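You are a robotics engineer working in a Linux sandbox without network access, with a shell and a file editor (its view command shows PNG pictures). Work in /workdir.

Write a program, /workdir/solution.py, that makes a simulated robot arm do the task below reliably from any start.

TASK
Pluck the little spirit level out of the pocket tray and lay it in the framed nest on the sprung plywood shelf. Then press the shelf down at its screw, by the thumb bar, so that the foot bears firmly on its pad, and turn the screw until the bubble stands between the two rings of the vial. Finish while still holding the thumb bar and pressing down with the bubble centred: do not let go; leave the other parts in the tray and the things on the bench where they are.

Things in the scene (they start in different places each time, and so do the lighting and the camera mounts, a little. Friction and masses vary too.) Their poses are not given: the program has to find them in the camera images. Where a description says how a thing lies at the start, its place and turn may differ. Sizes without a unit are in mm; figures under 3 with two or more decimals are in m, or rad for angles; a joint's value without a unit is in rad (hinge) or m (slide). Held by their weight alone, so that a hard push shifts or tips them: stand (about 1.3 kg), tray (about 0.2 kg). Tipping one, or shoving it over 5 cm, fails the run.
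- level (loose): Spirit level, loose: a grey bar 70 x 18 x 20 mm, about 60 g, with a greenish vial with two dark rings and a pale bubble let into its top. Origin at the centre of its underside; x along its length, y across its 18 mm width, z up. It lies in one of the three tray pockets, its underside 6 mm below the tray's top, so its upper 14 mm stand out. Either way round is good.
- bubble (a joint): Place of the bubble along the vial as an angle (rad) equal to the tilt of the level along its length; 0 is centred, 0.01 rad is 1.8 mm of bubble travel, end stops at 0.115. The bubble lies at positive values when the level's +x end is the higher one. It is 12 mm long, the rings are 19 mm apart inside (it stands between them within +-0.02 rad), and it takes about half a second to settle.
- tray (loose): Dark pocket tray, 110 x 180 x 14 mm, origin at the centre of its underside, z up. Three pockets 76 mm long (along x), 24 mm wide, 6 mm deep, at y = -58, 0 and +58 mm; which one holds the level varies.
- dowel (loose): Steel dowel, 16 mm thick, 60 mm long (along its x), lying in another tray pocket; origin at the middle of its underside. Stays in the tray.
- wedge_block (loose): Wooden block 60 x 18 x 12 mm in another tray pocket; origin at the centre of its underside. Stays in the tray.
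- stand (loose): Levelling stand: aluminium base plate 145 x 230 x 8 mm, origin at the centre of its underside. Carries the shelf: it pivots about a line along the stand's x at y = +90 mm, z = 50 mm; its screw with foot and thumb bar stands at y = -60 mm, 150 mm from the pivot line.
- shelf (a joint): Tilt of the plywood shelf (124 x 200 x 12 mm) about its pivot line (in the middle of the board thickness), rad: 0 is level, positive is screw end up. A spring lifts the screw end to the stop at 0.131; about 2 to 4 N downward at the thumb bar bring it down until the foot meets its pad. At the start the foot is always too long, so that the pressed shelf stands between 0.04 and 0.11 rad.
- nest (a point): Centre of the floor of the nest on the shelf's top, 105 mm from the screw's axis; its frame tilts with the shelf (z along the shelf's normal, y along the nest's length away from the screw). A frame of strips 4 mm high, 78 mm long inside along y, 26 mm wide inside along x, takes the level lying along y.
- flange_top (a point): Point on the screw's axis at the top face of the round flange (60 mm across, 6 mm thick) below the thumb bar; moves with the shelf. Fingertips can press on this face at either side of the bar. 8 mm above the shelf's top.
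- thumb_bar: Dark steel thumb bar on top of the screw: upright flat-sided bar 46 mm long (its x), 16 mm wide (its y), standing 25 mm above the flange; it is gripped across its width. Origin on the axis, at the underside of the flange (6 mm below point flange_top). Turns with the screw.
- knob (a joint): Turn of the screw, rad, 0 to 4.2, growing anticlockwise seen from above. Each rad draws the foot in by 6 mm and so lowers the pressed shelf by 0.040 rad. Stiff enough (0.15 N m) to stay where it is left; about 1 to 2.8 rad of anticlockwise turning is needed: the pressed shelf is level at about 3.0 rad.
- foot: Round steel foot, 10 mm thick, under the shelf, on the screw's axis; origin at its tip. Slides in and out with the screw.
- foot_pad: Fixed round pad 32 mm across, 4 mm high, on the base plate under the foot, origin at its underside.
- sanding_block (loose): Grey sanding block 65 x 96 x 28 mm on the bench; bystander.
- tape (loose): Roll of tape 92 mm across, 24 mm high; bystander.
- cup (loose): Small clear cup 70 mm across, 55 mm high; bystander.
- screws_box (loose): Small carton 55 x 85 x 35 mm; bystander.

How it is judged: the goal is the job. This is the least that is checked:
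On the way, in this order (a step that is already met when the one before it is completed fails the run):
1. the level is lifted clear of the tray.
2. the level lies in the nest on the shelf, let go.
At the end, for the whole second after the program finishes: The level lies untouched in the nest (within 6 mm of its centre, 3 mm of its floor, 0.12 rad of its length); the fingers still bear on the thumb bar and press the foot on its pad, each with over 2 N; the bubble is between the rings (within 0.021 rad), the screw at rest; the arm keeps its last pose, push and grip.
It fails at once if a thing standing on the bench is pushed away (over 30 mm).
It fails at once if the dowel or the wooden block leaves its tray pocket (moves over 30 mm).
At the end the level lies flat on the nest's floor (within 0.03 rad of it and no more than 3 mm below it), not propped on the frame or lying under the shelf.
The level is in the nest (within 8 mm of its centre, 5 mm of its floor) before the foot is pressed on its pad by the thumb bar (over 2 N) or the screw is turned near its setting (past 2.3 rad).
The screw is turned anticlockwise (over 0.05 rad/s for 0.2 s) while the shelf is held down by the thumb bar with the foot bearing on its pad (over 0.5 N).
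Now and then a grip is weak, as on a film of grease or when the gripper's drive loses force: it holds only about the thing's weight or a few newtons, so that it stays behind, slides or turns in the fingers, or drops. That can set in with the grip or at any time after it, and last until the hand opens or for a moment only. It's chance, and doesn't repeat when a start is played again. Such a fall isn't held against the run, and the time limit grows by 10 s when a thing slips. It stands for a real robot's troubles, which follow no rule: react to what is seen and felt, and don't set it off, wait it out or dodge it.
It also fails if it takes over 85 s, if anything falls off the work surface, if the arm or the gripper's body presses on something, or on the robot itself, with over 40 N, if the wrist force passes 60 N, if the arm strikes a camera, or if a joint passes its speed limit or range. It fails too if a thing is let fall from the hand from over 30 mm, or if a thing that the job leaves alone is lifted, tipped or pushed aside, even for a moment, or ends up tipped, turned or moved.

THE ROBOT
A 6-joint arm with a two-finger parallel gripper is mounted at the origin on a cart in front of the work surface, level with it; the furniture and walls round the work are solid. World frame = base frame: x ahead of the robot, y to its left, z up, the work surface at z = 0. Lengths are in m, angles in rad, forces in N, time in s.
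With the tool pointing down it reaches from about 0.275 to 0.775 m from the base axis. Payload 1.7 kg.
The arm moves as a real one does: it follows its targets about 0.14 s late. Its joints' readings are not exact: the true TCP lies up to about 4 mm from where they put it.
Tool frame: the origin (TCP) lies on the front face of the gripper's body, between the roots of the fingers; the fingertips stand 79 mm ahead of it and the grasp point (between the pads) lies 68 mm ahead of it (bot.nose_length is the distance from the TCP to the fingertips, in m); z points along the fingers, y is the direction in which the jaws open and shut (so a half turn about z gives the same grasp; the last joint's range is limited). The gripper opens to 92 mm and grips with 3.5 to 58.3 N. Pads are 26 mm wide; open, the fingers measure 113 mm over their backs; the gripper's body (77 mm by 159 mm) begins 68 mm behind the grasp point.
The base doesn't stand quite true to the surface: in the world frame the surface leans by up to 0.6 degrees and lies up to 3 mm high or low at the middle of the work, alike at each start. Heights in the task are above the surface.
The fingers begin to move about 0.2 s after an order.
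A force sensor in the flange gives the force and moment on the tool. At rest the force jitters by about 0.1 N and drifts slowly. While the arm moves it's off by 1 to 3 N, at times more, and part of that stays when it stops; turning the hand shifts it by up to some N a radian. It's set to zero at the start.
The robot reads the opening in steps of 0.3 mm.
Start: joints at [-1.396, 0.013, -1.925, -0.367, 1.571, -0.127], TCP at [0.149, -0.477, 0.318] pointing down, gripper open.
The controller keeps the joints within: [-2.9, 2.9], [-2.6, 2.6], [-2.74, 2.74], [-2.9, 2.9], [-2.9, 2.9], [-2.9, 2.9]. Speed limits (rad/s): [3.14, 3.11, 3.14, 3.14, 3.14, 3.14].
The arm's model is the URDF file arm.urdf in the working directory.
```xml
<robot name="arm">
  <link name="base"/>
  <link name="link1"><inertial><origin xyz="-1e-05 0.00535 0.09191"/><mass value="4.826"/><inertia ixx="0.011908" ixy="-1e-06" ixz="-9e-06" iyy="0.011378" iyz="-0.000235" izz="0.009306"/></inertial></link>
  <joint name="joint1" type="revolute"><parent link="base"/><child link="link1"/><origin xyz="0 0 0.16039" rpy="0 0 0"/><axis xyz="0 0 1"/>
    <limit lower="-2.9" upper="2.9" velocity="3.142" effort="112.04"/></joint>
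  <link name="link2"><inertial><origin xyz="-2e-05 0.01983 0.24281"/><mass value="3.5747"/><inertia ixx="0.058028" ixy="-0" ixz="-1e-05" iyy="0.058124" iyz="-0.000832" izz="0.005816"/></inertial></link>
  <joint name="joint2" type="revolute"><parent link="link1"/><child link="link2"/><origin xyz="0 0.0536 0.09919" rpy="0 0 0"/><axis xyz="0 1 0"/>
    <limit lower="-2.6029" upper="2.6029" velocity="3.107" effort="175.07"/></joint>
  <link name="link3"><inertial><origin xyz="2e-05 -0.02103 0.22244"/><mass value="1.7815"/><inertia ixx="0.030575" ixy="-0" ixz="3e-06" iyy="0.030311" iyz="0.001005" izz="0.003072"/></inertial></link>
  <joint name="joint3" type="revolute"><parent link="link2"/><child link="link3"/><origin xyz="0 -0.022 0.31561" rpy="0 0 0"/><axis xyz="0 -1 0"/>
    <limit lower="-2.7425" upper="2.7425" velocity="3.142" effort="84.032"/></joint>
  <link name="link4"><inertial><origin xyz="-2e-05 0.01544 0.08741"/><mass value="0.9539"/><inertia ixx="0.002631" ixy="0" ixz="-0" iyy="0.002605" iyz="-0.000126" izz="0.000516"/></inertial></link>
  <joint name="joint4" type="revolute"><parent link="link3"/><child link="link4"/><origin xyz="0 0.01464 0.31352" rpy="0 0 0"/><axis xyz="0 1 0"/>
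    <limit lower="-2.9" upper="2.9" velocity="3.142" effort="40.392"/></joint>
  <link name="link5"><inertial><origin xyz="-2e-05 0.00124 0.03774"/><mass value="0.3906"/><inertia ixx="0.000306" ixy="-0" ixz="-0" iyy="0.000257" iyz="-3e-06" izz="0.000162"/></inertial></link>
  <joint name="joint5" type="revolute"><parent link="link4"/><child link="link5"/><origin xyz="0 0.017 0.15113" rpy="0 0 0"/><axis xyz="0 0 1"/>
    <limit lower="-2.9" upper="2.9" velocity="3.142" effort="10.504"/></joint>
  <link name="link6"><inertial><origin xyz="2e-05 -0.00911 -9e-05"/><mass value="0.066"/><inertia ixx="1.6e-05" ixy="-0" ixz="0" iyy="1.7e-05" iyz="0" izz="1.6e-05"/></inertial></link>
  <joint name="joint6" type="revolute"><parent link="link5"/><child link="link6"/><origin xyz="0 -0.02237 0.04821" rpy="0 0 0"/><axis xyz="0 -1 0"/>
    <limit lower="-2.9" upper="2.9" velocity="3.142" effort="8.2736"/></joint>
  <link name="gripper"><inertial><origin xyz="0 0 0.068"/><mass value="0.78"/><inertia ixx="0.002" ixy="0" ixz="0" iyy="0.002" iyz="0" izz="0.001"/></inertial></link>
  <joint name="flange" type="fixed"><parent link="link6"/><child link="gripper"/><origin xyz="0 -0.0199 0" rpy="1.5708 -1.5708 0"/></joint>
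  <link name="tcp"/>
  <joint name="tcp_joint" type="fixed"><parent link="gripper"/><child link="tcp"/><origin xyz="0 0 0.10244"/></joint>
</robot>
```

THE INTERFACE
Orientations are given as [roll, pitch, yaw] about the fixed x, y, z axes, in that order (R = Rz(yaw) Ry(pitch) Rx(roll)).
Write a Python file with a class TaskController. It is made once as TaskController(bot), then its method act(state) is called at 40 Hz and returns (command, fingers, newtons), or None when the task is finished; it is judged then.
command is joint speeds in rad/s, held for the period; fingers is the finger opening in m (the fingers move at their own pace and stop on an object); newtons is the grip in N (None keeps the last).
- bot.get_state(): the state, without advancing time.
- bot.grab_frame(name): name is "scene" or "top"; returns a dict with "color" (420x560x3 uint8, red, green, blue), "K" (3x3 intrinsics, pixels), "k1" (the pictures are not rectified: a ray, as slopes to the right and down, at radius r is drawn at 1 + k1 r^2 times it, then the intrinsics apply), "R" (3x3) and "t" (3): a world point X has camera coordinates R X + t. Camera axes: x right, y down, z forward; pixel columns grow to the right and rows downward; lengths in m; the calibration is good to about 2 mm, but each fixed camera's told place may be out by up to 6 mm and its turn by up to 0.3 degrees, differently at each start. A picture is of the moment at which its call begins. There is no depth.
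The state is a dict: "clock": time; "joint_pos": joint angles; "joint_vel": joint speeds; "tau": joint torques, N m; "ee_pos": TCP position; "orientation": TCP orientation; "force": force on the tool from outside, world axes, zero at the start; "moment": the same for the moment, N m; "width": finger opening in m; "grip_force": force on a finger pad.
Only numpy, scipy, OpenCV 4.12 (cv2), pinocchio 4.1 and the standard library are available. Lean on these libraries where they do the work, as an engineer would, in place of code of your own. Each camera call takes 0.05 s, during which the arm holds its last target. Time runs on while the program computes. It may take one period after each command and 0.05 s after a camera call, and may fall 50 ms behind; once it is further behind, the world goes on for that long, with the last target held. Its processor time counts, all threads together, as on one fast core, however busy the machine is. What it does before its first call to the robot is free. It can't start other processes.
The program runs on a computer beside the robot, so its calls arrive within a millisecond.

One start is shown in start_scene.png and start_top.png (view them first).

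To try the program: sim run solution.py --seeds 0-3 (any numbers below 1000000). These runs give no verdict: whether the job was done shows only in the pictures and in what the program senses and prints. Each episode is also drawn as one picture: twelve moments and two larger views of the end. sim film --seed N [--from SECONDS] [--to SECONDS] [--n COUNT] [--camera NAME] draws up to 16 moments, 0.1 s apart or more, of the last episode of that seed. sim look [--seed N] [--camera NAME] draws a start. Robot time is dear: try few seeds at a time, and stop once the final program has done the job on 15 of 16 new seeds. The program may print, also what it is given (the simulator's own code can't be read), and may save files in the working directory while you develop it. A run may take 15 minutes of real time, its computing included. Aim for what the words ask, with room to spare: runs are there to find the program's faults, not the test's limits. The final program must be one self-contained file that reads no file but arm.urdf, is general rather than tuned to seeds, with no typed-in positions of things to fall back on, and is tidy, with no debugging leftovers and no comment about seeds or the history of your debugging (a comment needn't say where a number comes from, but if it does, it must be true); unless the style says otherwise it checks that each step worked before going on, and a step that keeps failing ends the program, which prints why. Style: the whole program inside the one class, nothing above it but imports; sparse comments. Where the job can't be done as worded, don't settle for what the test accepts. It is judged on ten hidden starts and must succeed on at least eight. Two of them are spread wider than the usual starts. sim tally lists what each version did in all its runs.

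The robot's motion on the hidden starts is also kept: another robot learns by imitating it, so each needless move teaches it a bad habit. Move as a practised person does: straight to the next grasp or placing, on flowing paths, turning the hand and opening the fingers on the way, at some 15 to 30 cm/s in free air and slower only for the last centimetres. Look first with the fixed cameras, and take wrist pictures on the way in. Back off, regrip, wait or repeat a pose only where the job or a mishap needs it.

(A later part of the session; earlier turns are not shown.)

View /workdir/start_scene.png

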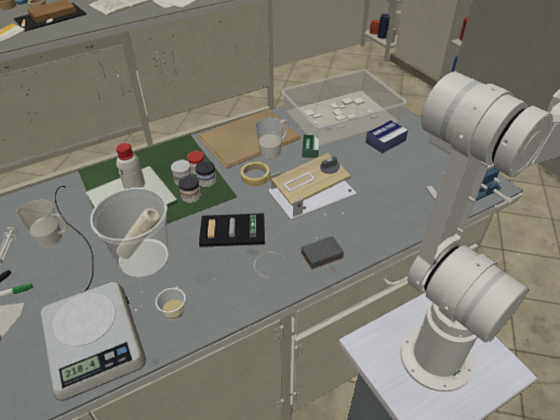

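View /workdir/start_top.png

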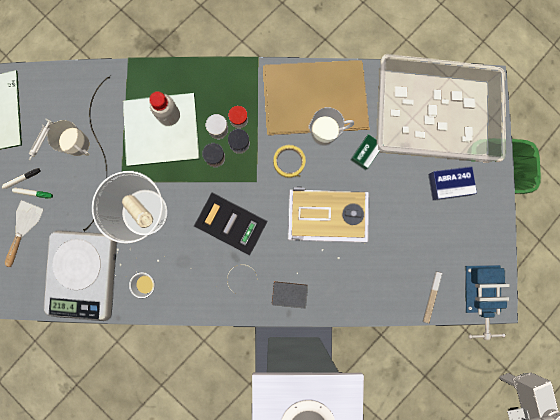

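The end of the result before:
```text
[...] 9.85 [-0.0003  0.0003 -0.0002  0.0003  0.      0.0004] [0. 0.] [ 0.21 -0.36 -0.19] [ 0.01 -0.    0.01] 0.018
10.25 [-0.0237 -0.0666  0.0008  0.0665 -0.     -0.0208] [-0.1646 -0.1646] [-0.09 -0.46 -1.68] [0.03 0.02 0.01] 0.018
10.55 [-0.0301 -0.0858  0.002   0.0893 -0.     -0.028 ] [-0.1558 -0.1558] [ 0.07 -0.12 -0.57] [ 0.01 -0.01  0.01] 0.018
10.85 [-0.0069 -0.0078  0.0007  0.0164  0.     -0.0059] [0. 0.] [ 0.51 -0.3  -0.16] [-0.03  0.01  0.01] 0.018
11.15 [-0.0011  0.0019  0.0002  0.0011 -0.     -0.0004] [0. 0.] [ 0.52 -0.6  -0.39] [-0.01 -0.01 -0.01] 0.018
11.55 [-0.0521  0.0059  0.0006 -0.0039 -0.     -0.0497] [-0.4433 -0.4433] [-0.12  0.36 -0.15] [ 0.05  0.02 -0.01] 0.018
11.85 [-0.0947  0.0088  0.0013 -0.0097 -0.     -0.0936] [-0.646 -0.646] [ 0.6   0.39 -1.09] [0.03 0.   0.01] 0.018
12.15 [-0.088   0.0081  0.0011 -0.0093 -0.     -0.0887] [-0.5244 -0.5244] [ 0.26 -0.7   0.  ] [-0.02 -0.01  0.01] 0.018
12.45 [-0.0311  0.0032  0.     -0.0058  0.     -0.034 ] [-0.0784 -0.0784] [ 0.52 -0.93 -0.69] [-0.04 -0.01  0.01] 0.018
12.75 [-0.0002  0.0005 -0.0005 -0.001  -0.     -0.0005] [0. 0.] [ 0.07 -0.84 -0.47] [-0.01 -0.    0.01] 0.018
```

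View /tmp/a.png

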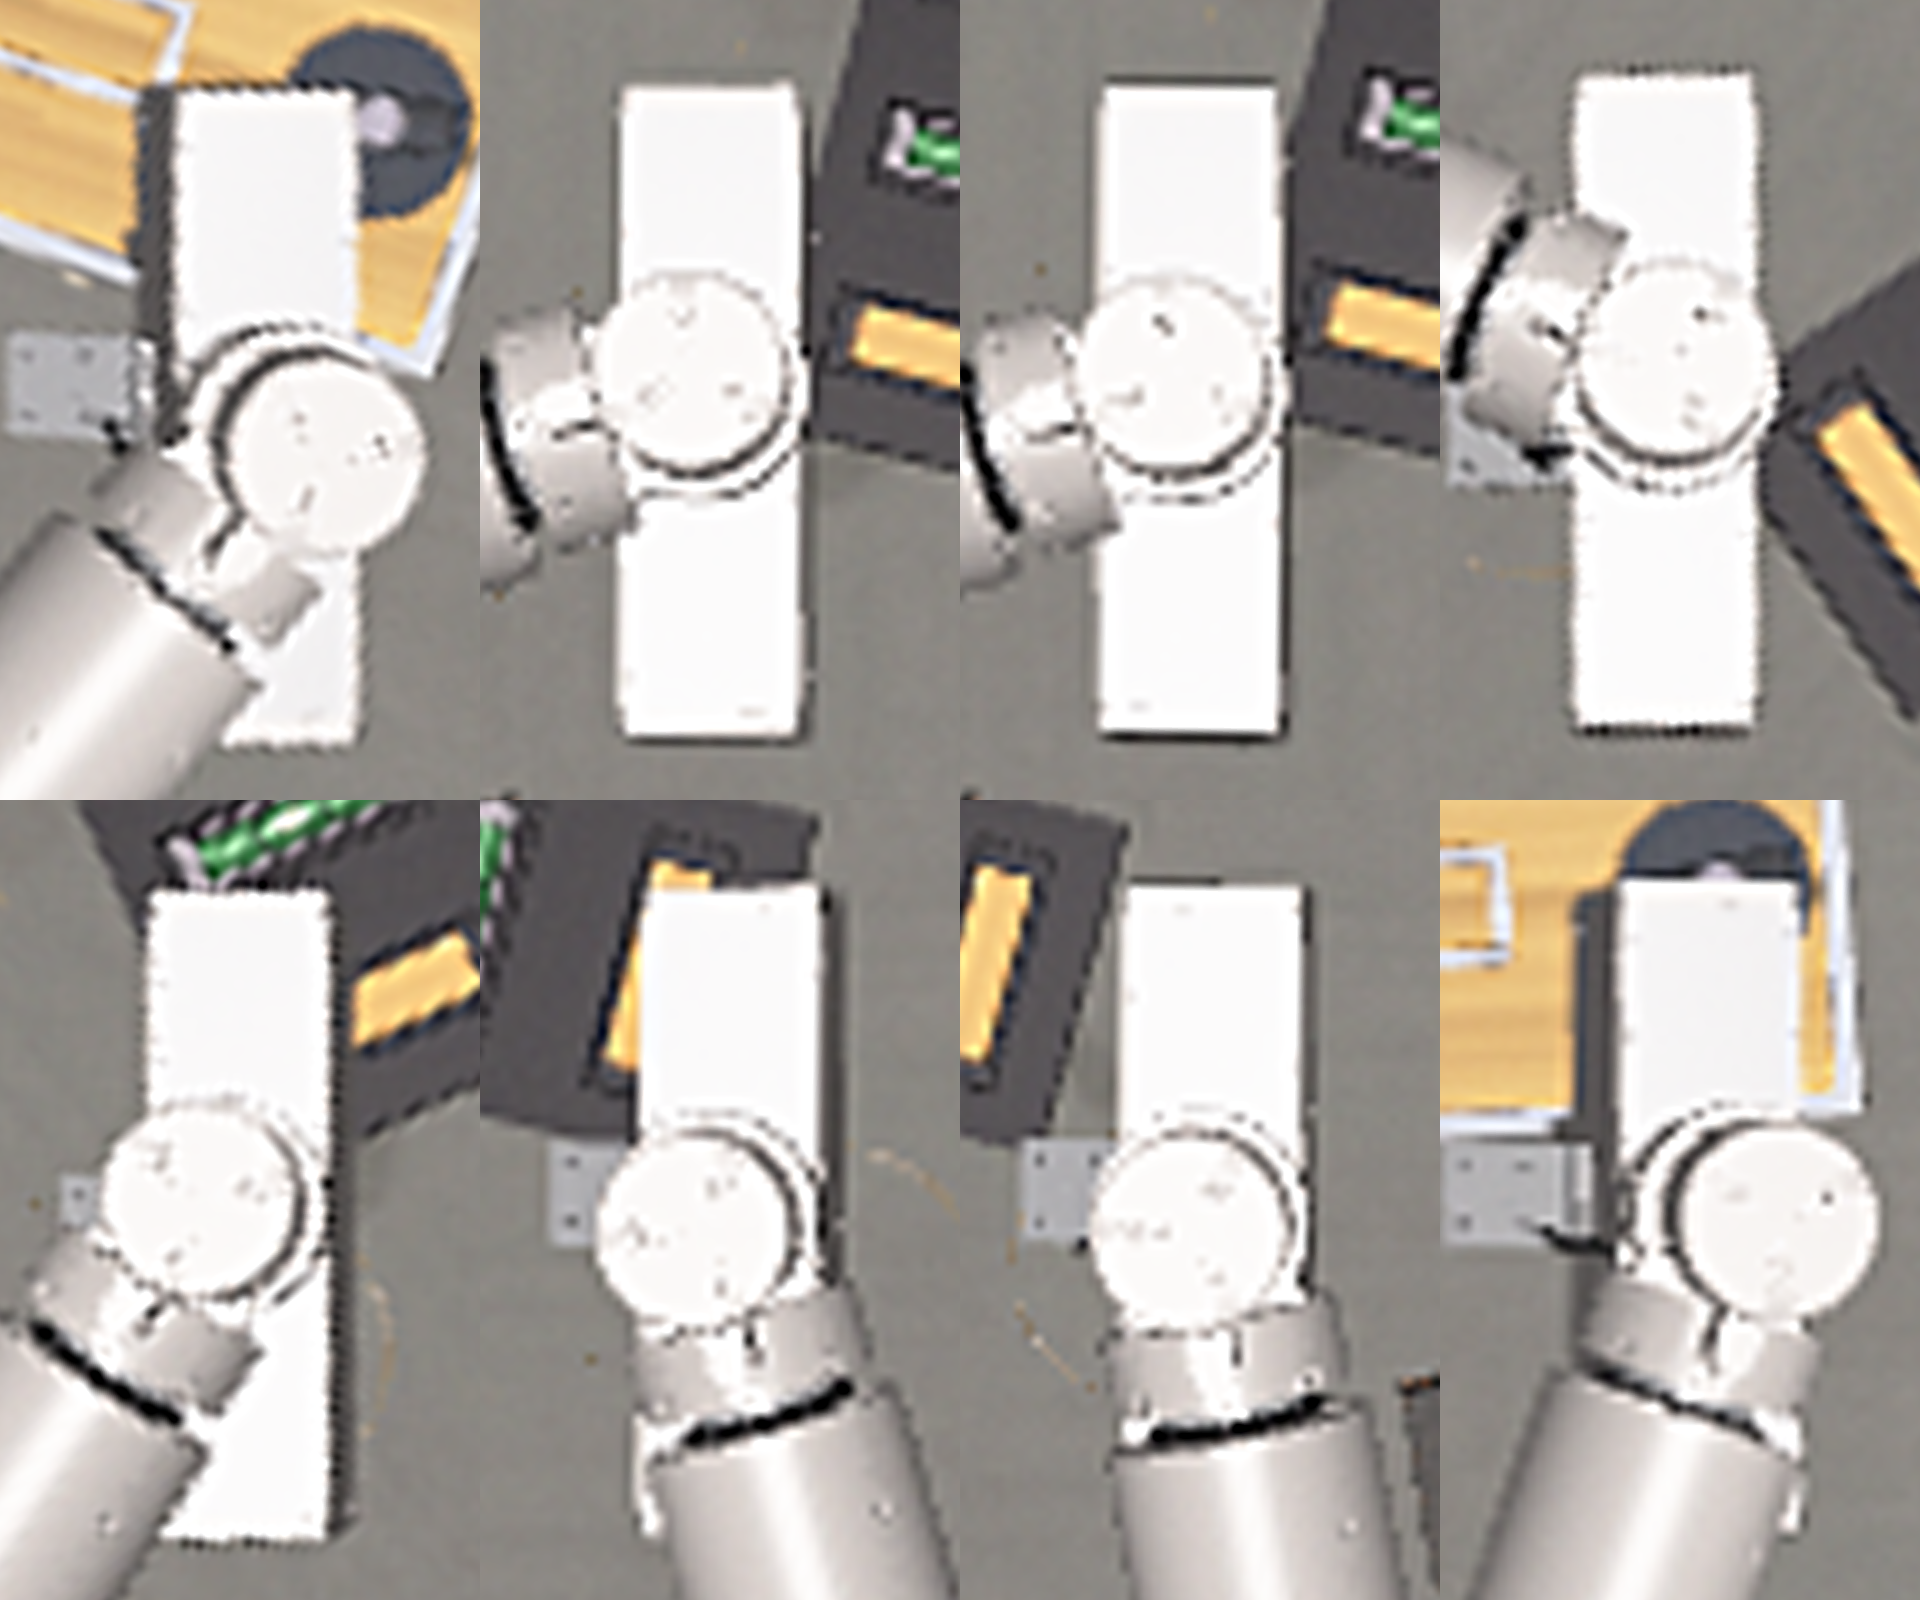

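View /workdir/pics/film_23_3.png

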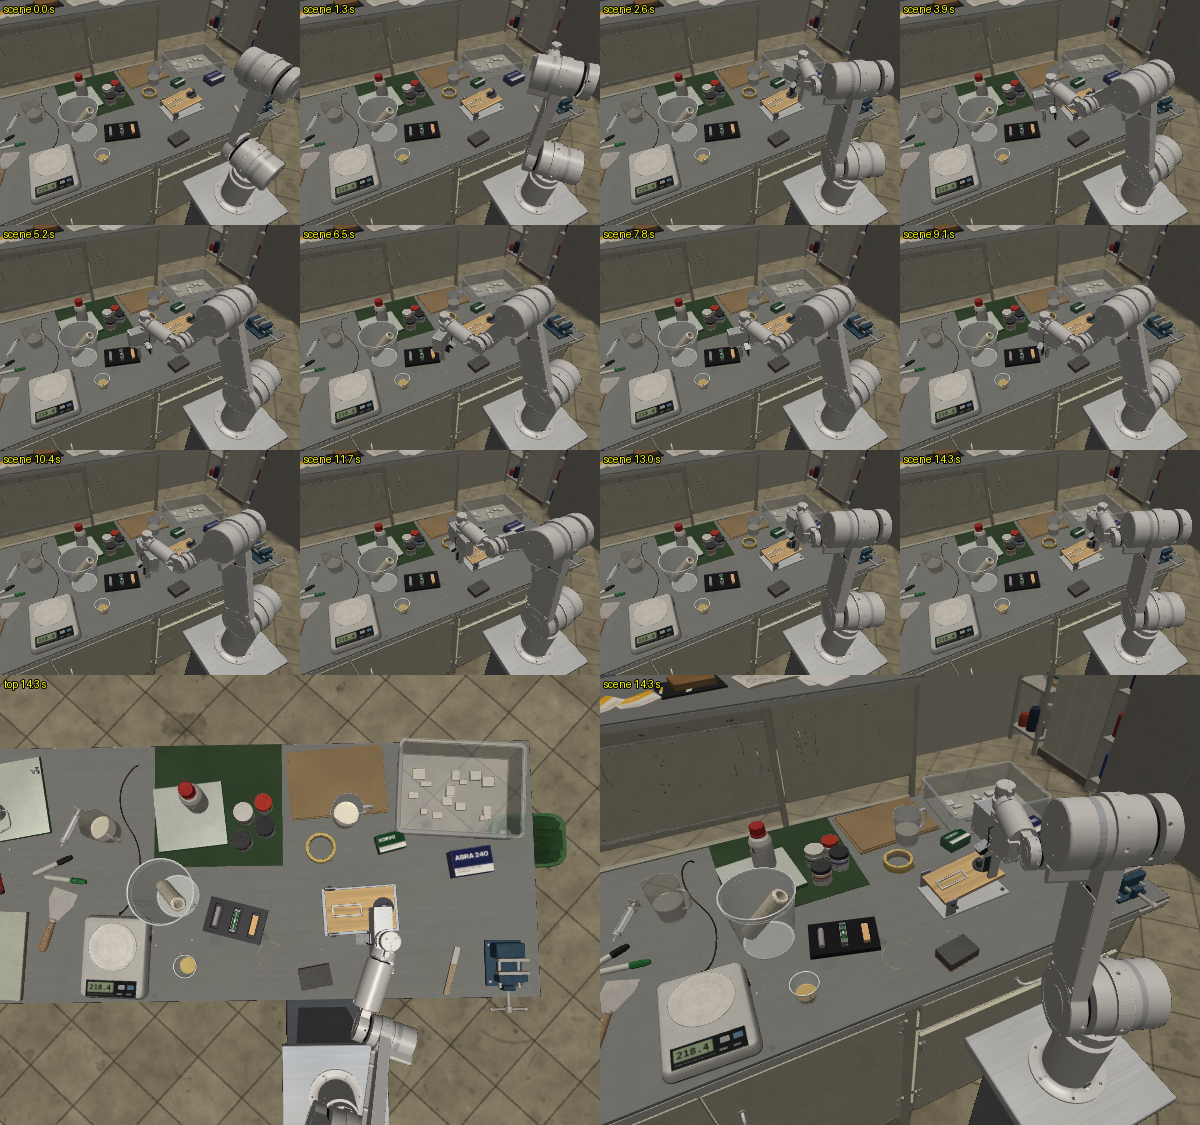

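```bash
cd /workdir; cat > dev/v.py <<'E'
import numpy as np, cv2, pickle
from scipy.spatial.transform import Rotation as Ro
from scipy.optimize import least_squares
np.set_printoptions(precision=4,suppress=True,linewidth=200)
def load(s): return pickle.load(open(f'/workdir/data/s{s}.pkl','rb'))
def proj(f,X):
    c=X@f['R'].T+f['t']; n=c[...,:2]/c[...,2:]; n=n*(1+f['k1']*(n**2).sum(-1,keepdims=True))
    return n*[f['K'][0,0],f['K'][1,1]]+f['K'][:2,2]
def samp(f,uv,it=cv2.INTER_LINEAR):
    uv=uv.astype('f4'); return cv2.remap(f['color'].astype('f4'),uv[...,0],uv[...,1],it)
def Rz(a): return Ro.from_euler('z',a).as_matrix()
def ortho(f,z,res=.002):
    x,y=np.meshgrid(np.arange(.2,.95,res),np.arange(-.6,.6,res)); X=np.stack([x,y,0*x+z],-1)
    return samp(f,proj(f,X)),X
def rect(cx,cy,z,hx,hy,step=.003,trim=.004):
    P=[];N=[]
    for s in (1,-1):
        for y in np.arange(-hy+trim,hy-trim+1e-6,step): P.append((cx+s*hx,cy+y,z));N.append((s,0,0))
        for x in np.arange(-hx+trim,hx-trim+1e-6,step): P.append((cx+x,cy+s*hy,z));N.append((0,s,0))
    return np.array(P),np.array(N,float)
def edges(f,X,Nw,w,r):
    uv=proj(f,X); t=proj(f,X+1e-3*np.cross([0,0,1],Nw))-uv; n=np.c_[t[:,1],-t[:,0]]; n/=np.linalg.norm(n,axis=1)[:,None]
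    n*=np.sign(((proj(f,X+1e-3*Nw)-uv)*n).sum(1))[:,None]
    s=np.arange(-r-1,r+1.01,.25)
    pr=samp(f,uv[:,None]+s[None,:,None]*n[:,None])@w
    g=pr[:,:-4]-pr[:,4:]; sg=s[2:-2]
    k=g[:,2:-2].argmax(1)+2; top=g[np.arange(len(k)),k]
    W=np.clip(g-.4*top[:,None],0,None)*(np.abs(sg[None]-sg[k][:,None])<1.3)
    d=(W*sg).sum(1)/(W.sum(1)+1e-6)
    return uv+d[:,None]*n,n,top
def fit(f,P,N,w,pose,x,rs=(3,1.5,1.5),thr=12):
    for r in rs:
        R,p=pose(x); e,n,top=edges(f,P@R.T+p,N@R.T,np.array(w,'f4'),r); ok=top>thr
        def res(x):
            R,p=pose(x); return ((proj(f,P[ok]@R.T+p)-e[ok])*n[ok]).sum(1)
        o=least_squares(res,x,loss='cauchy',f_scale=.4); x=o.x
    return x,np.median(np.abs(o.fun)),ok.mean()
E
cat > dev/geo.py <<'E'
from v import *
Rt=Ro.from_euler('x',-.131).as_matrix()
acc={'top':0,'scene':0}; out={}
for s in range(20):
    d=load(s); im,X=ortho(d['top'],.068)
    m=(((im[...,0]-im[...,2])/(im.sum(-1)+1)>.1)&(im[...,0]>130)).astype('u1')
    m=cv2.morphologyEx(m,cv2.MORPH_CLOSE,np.ones((5,5)));m=cv2.morphologyEx(m,cv2.MORPH_OPEN,np.ones((7,7)))
    for c in cv2.findContours(m,cv2.RETR_EXTERNAL,cv2.CHAIN_APPROX_NONE)[0]:
        pts=X[c[:,0,1],c[:,0,0],:2].astype('f4'); (cx,cy),(a,b),an=cv2.minAreaRect(pts*1000)
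        if abs(max(a,b)-200)<15 and abs(min(a,b)-124)<15: break
    else: print('none',s); continue
    yaw=(np.radians(an)+(0 if b>a else np.pi/2)+np.pi/2)%np.pi-np.pi/2
    P,N=rect(0,-.09,.006,.062,.1)
    pose=lambda x:(Rz(x[2])@Rt,np.array([x[0],x[1],0])+Rz(x[2])@[0,.09,.05])
    r={}
    for n in acc:
        k=np.ones(len(P),bool) if n=='top' else (N[:,0]>0)|(N[:,1]<0)|(N[:,1]>0)
        x,e,ok=fit(d[n],P[k],N[k],(.5,.5,-1),pose,np.array([cx/1e3,cy/1e3,yaw]),rs=(5,2,1.5))
        r[n]=x
        R,p=pose(x); u,v=np.meshgrid(np.arange(-80,80,.2),np.arange(-210,30,.2))
        acc[n]=acc[n]+samp(d[n],proj(d[n],np.stack([u,v,0*u+10],-1)/1e3@R.T+p),cv2.INTER_CUBIC)/20
        print(s,n,x,round(e,2),round(ok,2),end=' | ')
    print((r['scene']-r['top'])*1e3); out[s]=r
pickle.dump(out,open('/tmp/stand.pkl','wb'))
im=np.hstack([acc['top'],acc['scene']])[...,::-1].clip(0,255).astype('u1').copy()
for y in range(0,1200,50): cv2.line(im,(0,y),(15,y),(0,0,255)); cv2.putText(im,str(y//5-210),(18,y+4),0,.4,(0,0,255))
cv2.imwrite('/tmp/a.png',im)
b=acc['top'][...,2]
print('along',[(round(-210+i*.2),int(b[i,380:420].mean())) for i in range(570,1080,5)])
print('across',[(round(-80+i*.2),int(b[750:900,i].mean())) for i in range(290,515,5)])
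E
cd dev; python3 geo.py
```

View /tmp/a.png

```text
0 top [ 0.4465 -0.0862 -0.3421] 0.11 1.0 | 0 scene [ 0.4355 -0.0871 -0.3403] 0.07 0.94 | [-11.0287  -0.9486   1.8369]
1 top [ 0.5279 -0.0885  0.3152] 0.19 1.0 | 1 scene [ 0.5305 -0.0895  0.3119] 0.1 0.9 | [ 2.5608 -0.9226 -3.3454]
2 top [ 0.5663 -0.173  -0.2873] 0.12 1.0 | 2 scene [ 0.5539 -0.1616 -0.2886] 0.08 0.91 | [-12.385   11.4011  -1.2737]
3 top [ 0.5595 -0.0839  0.0574] 0.14 1.0 | 3 scene [ 0.5633 -0.0768  0.061 ] 0.1 0.9 | [3.7775 7.0574 3.5966]
4 top [ 0.4837 -0.2034 -0.2973] 0.17 1.0 | 4 scene [ 0.4877 -0.2091 -0.29  ] 0.11 0.91 | [ 4.0056 -5.6911  7.3244]
5 top [ 0.5568 -0.11   -0.1542] 0.16 1.0 | 5 scene [ 0.5617 -0.1091 -0.149 ] 0.16 0.92 | [4.8798 0.8338 5.1838]
6 top [ 0.4281 -0.1703 -0.0829] 0.14 1.0 | 6 scene [ 0.4377 -0.1639 -0.0867] 0.12 0.91 | [ 9.5639  6.3996 -3.857 ]
7 top [ 0.5996 -0.2022 -0.1898] 0.12 1.0 | 7 scene [ 0.5919 -0.1984 -0.1932] 0.14 0.91 | [-7.7505  3.7696 -3.4433]
8 top [ 0.5026 -0.1524  0.2023] 0.11 1.0 | 8 scene [ 0.5086 -0.1533  0.2025] 0.11 0.9 | [ 6.0061 -0.8515  0.2127]
9 top [ 0.6268 -0.2064  0.1903] 0.11 1.0 | 9 scene [ 0.6168 -0.1983  0.1881] 0.12 0.9 | [-10.0091   8.0619  -2.2068]
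10 top [ 0.5534 -0.1522 -0.2462] 0.22 1.0 | 10 scene [ 0.5546 -0.1527 -0.2487] 0.09 0.88 | [ 1.1924 -0.5248 -2.4861]
11 top [ 0.6146 -0.154  -0.3285] 0.1 1.0 | 11 scene [ 0.6161 -0.1514 -0.3242] 0.13 0.92 | [1.5415 2.5705 4.2559]
12 top [ 0.5661 -0.07   -0.2275] 0.24 1.0 | 12 scene [ 0.5677 -0.0766 -0.2117] 0.14 0.9 | [ 1.618  -6.6056 15.7575]
13 top [ 0.6274 -0.0926 -0.1681] 0.1 1.0 | 13 scene [ 0.6196 -0.0971 -0.1717] 0.17 0.9 | [-7.7715 -4.5742 -3.5795]
14 top [ 0.5015 -0.1149  0.2571] 0.12 1.0 | 14 scene [ 0.5028 -0.1121  0.252 ] 0.1 0.9 | [ 1.311   2.7722 -5.0353]
15 top [ 0.6375 -0.0937 -0.3176] 0.08 1.0 | 15 scene [ 0.6269 -0.0952 -0.3161] 0.14 0.92 | [-10.5905  -1.4842   1.5257]
16 top [ 0.6095 -0.1895 -0.1087] 0.12 1.0 | 16 scene [ 0.6048 -0.1727 -0.1144] 0.11 0.92 | [-4.6959 16.7623 -5.7188]
17 top [ 0.6048 -0.1763 -0.0951] 0.16 1.0 | 17 scene [ 0.6152 -0.1726 -0.0891] 0.1 0.91 | [10.4071  3.6508  5.9493]
18 top [ 0.458  -0.1815 -0.2923] 0.27 1.0 | 18 scene [ 0.452  -0.186  -0.2954] 0.07 0.9 | [-5.9898 -4.5531 -3.0595]
19 top [ 0.4883 -0.1406 -0.3066] 0.22 1.0 | 19 scene [ 0.4797 -0.1433 -0.3023] 0.07 0.95 | [-8.6853 -2.696   4.3761]
along [(-96, 175), (-95, 209), (-94, 231), (-93, 231), (-92, 211), (-91, 176), (-90, 142), (-89, 120), (-88, 114), (-87, 120), (-86, 126), (-85, 129), (-84, 129), (-83, 129), (-82, 129), (-81, 129), (-80, 129), (-79, 129), (-78, 129), (-77, 129), (-76, 129), (-75, 129), (-74, 130), (-73, 130), (-72, 130), (-71, 130), (-70, 129), (-69, 130), (-68, 130), (-67, 130), (-66, 130), (-65, 130), (-64, 130), (-63, 130), (-62, 130), (-61, 130), (-60, 130), (-59, 130), (-58, 130), (-57, 130), (-56, 130), (-55, 130), (-54, 130), (-53, 130), (-52, 130), (-51, 130), (-50, 130), (-49, 130), (-48, 130), (-47, 129), (-46, 129), (-45, 130), (-44, 130), (-43, 130), (-42, 130), (-41, 130), (-40, 130), (-39, 130), (-38, 130), (-37, 130), (-36, 130), (-35, 130), (-34, 129), (-33, 129), (-32, 129), (-31, 130), (-30, 130), (-29, 130), (-28, 130), (-27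, 130), (-26, 130), (-25, 130), (-24, 130), (-23, 130), (-22, 130), (-21, 130), (-20, 130), (-19, 130), (-18, 127), (-17, 121), (-16, 114), (-15, 118), (-14, 142), (-13, 180), (-12, 215), (-11, 233), (-10, 226), (-9, 203), (-8, 172), (-7, 145), (-6, 128), (-5, 121), (-4, 122), (-3, 125), (-2, 128), (-1, 130), (0, 130), (1, 130), (2, 129), (3, 129), (4, 128), (5, 126)]
across [(-22, 124), (-21, 122), (-20, 125), (-19, 139), (-18, 167), (-17, 203), (-16, 231), (-15, 237), (-14, 214), (-13, 173), (-12, 135), (-11, 116), (-10, 116), (-9, 124), (-8, 128), (-7, 130), (-6, 130), (-5, 130), (-4, 130), (-3, 130), (-2, 130), (-1, 130), (0, 130), (1, 130), (2, 130), (3, 129), (4, 129), (5, 129), (6, 128), (7, 126), (8, 123), (9, 120), (10, 119), (11, 124), (12, 140), (13, 169), (14, 202), (15, 230), (16, 236), (17, 215), (18, 175), (19, 136), (20, 115), (21, 112), (22, 119)]
```

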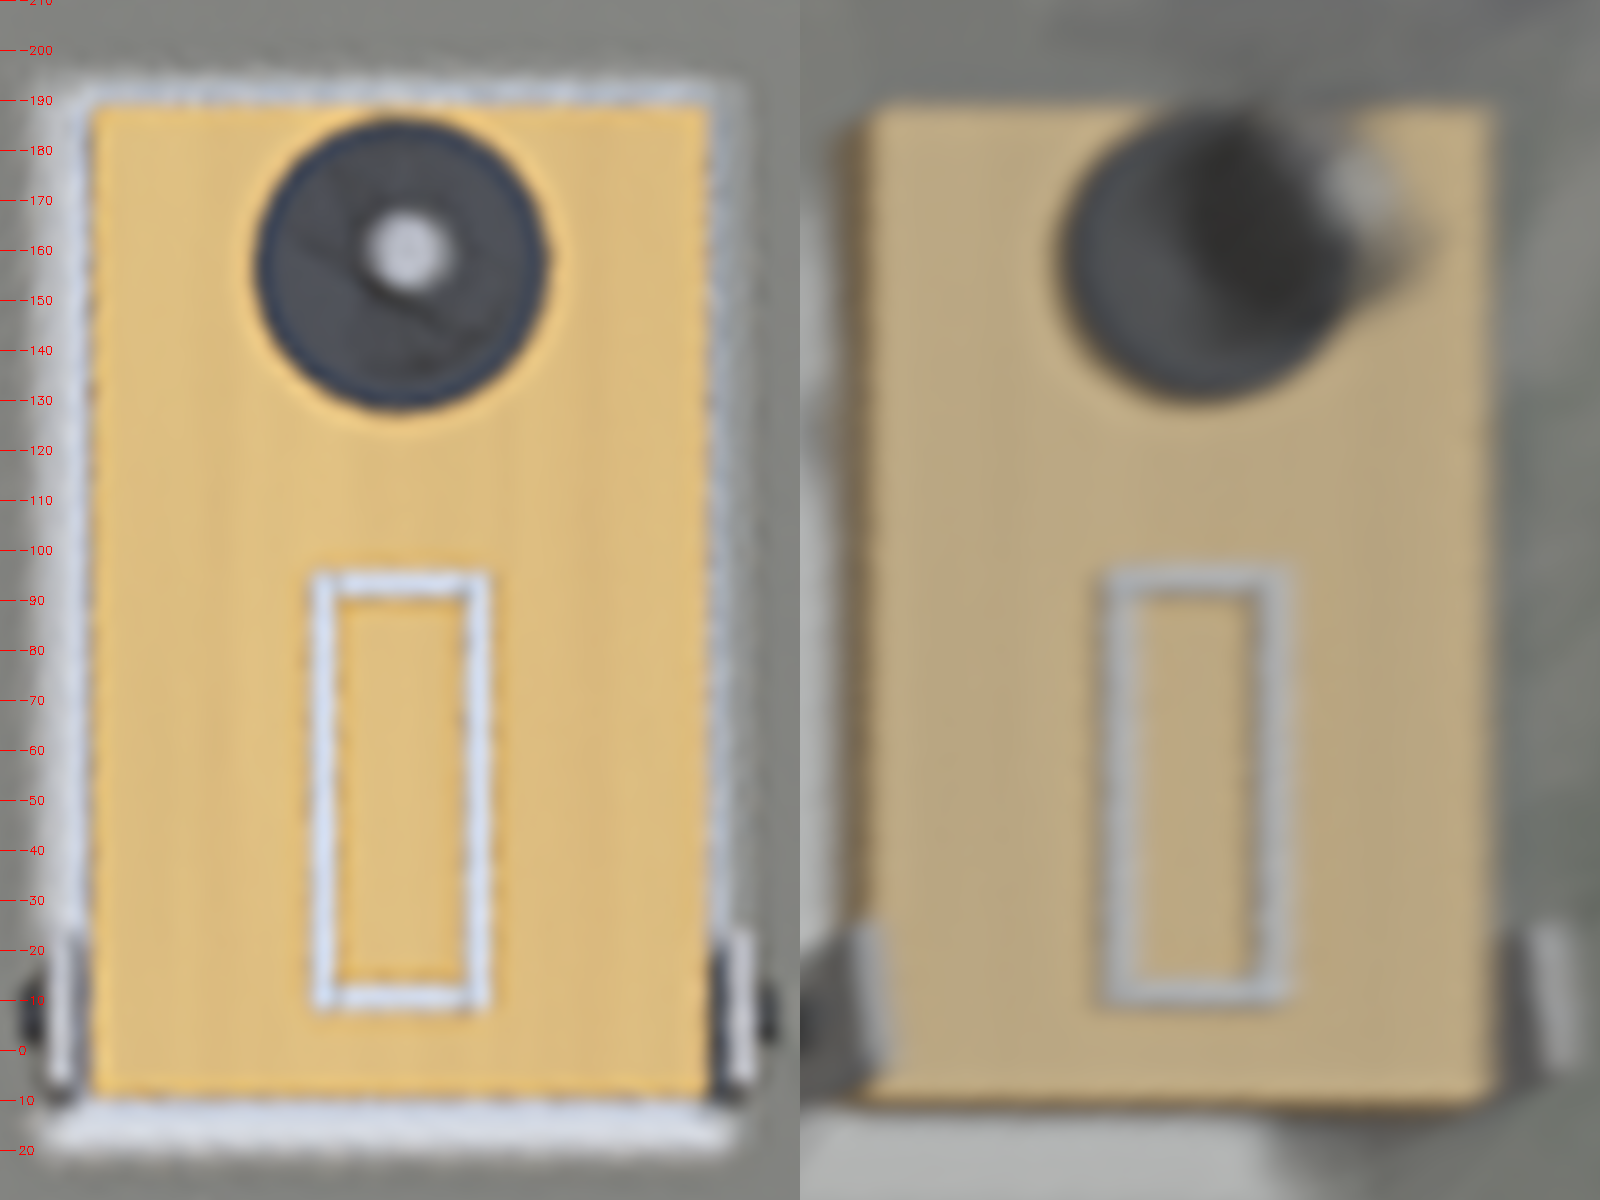

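```bash
cd /workdir/dev; cat > geo2.py <<'E'
from v import *
acc={'top':0,'scene':0}
for s in range(20):
  d=load(s); r={}
  for n in acc:
    im,X=ortho(d[n],.028,.001)
    g=im[...,1]-(im[...,0]+im[...,2])/2
    m=((g>25)&(im[...,1]>80)).astype('u1'); m=cv2.morphologyEx(m,cv2.MORPH_CLOSE,np.ones((15,15)))
    for c in cv2.findContours(m,cv2.RETR_EXTERNAL,cv2.CHAIN_APPROX_NONE)[0]:
        pts=X[c[:,0,1],c[:,0,0],:2].astype('f4'); (cx,cy),(a,b),an=cv2.minAreaRect(pts*1000)
        if abs(max(a,b)-55)<10 and abs(min(a,b)-12)<7 and cx<700 and cy>0: break
    else: print('none',s); continue
    yaw=(np.radians(an)+(0 if a>b else np.pi/2)+np.pi/2)%np.pi-np.pi/2
    P,N=rect(0,0,0,.027,.0055,.002,.002)
    pose=lambda x:(Rz(x[2]),np.array([x[0],x[1],.028]))
    x,e,ok=fit(d[n],P,N,(-.5,1,-.5),pose,np.array([cx/1e3,cy/1e3,yaw]))
    R,p=pose(x); u,v=np.meshgrid(np.arange(-50,50,.1),np.arange(-25,25,.1))
    acc[n]=acc[n]+samp(d[n],proj(d[n],np.stack([u,v,0*u],-1)/1e3@R.T+p),cv2.INTER_CUBIC)/20
    print(s,n,x,round(a),round(b),end=' | '); r[n]=x
  print()
im=np.vstack([acc['top'],acc['scene']])[...,::-1].clip(0,255).astype('u1').copy()
for y in range(0,1000,50): cv2.line(im,(y,0),(y,15),(0,0,255)); cv2.putText(im,str(y//10-50),(y-8,28),0,.4,(0,0,255))
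cv2.imwrite('/tmp/a.png',im)
import glob
sh,log=pickle.load(open(glob.glob('../data/sv_*')[0],'rb'))
ims=[]
for s in [sh[i] for i in (2,4,5,6)]:
    R=Ro.from_euler('xyz',s['st']['orientation']).as_matrix(); p=s['st']['ee_pos']; f=s['scene']
    c=proj(f,p).astype(int); o=c-[45,55]
    im=cv2.resize(f['color'][o[1]:o[1]+100,o[0]:o[0]+90,::-1],None,fx=8,fy=8,interpolation=cv2.INTER_CUBIC)
    off=np.array([.001,.0055,0])
    for z in (-.08,0):
      for sx in (1,-1):
        for sy in (1,-1):
            u=(proj(f,p+off+R@[sx*.022,sy*.08,z])-o+.5)*8; cv2.circle(im,tuple(u.astype(int).tolist()),3,(0,0,255),-1)
    w=s['st']['width']/2
    for sx in (1,-1):
        for sy in (1,-1):
            u=(proj(f,p+off+R@[sx*.013,sy*w,.0793])-o+.5)*8; cv2.circle(im,tuple(u.astype(int).tolist()),3,(0,255,0),-1)
    ims.append(im)
cv2.imwrite('/tmp/b.png',np.vstack([np.hstack(ims[:2]),np.hstack(ims[2:])]))
E
python3 geo2.py
```

View /tmp/a.png

View /tmp/b.png

```text
0 top [ 0.5754  0.2732 -0.0638] 13 57 | 0 scene [ 0.5649  0.272  -0.0635] 11 53 | 
1 top [0.5239 0.1686 0.053 ] 56 13 | 1 scene [0.528  0.166  0.0413] 54 10 | 
2 top [ 0.5553  0.1515 -0.442 ] 12 57 | 2 scene [ 0.5446  0.1591 -0.4425] 9 52 | 
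3 top [ 0.5313  0.2919 -0.2612] 12 56 | 3 scene [ 0.5347  0.2983 -0.2562] 10 53 | 
4 top [ 0.4311  0.157  -0.3503] 13 57 | 4 scene [ 0.4326  0.152  -0.3431] 12 56 | 
5 top [ 0.4212  0.1745 -0.1737] 13 57 | 5 scene [ 0.4243  0.1743 -0.1666] 12 55 | 
6 top [ 0.4621  0.13   -0.4734] 12 56 | 6 scene [ 0.473   0.1355 -0.4774] 10 54 | 
7 top [0.5046 0.3325 0.4084] 57 13 | 7 scene [0.5018 0.3359 0.4028] 55 11 | 
8 top [ 0.5498  0.2729 -0.2027] 13 56 | 8 scene [ 0.5567  0.2707 -0.2136] 11 54 | 
9 top [0.5892 0.2085 0.3791] 57 12 | 9 scene [0.5798 0.2125 0.3863] 54 11 | 
10 top [0.4832 0.1175 0.0209] 56 11 | 10 scene [0.485  0.118  0.0186] 52 9 | 
11 top [ 0.4861  0.1801 -0.7603] 11 57 | none 11

12 top [0.4295 0.2775 0.1829] 58 13 | 12 scene [0.4286 0.2724 0.1834] 56 11 | 
13 top [ 0.4002  0.2268 -0.0639] 12 56 | 13 scene [ 0.3929  0.2227 -0.0614] 10 54 | 
14 top [0.4494 0.3105 0.4104] 57 13 | 14 scene [0.4528 0.312  0.418 ] 53 9 | 
15 top [ 0.4907  0.0887 -0.118 ] 12 56 | 15 scene [ 0.4831  0.0866 -0.1272] 11 55 | 
16 top [0.503  0.2925 0.7751] 58 13 | 16 scene [0.5018 0.3042 0.7704] 55 12 | 
17 top [0.4462 0.3053 0.1507] 56 12 | 17 scene [0.4554 0.3082 0.1523] 56 12 | 
18 top [0.5348 0.2823 0.2606] 56 12 | 18 scene [0.5311 0.2781 0.2616] 53 10 | 
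19 top [0.526  0.2324 0.0579] 56 12 | 19 scene [0.5164 0.2311 0.0349] 55 11 |
```

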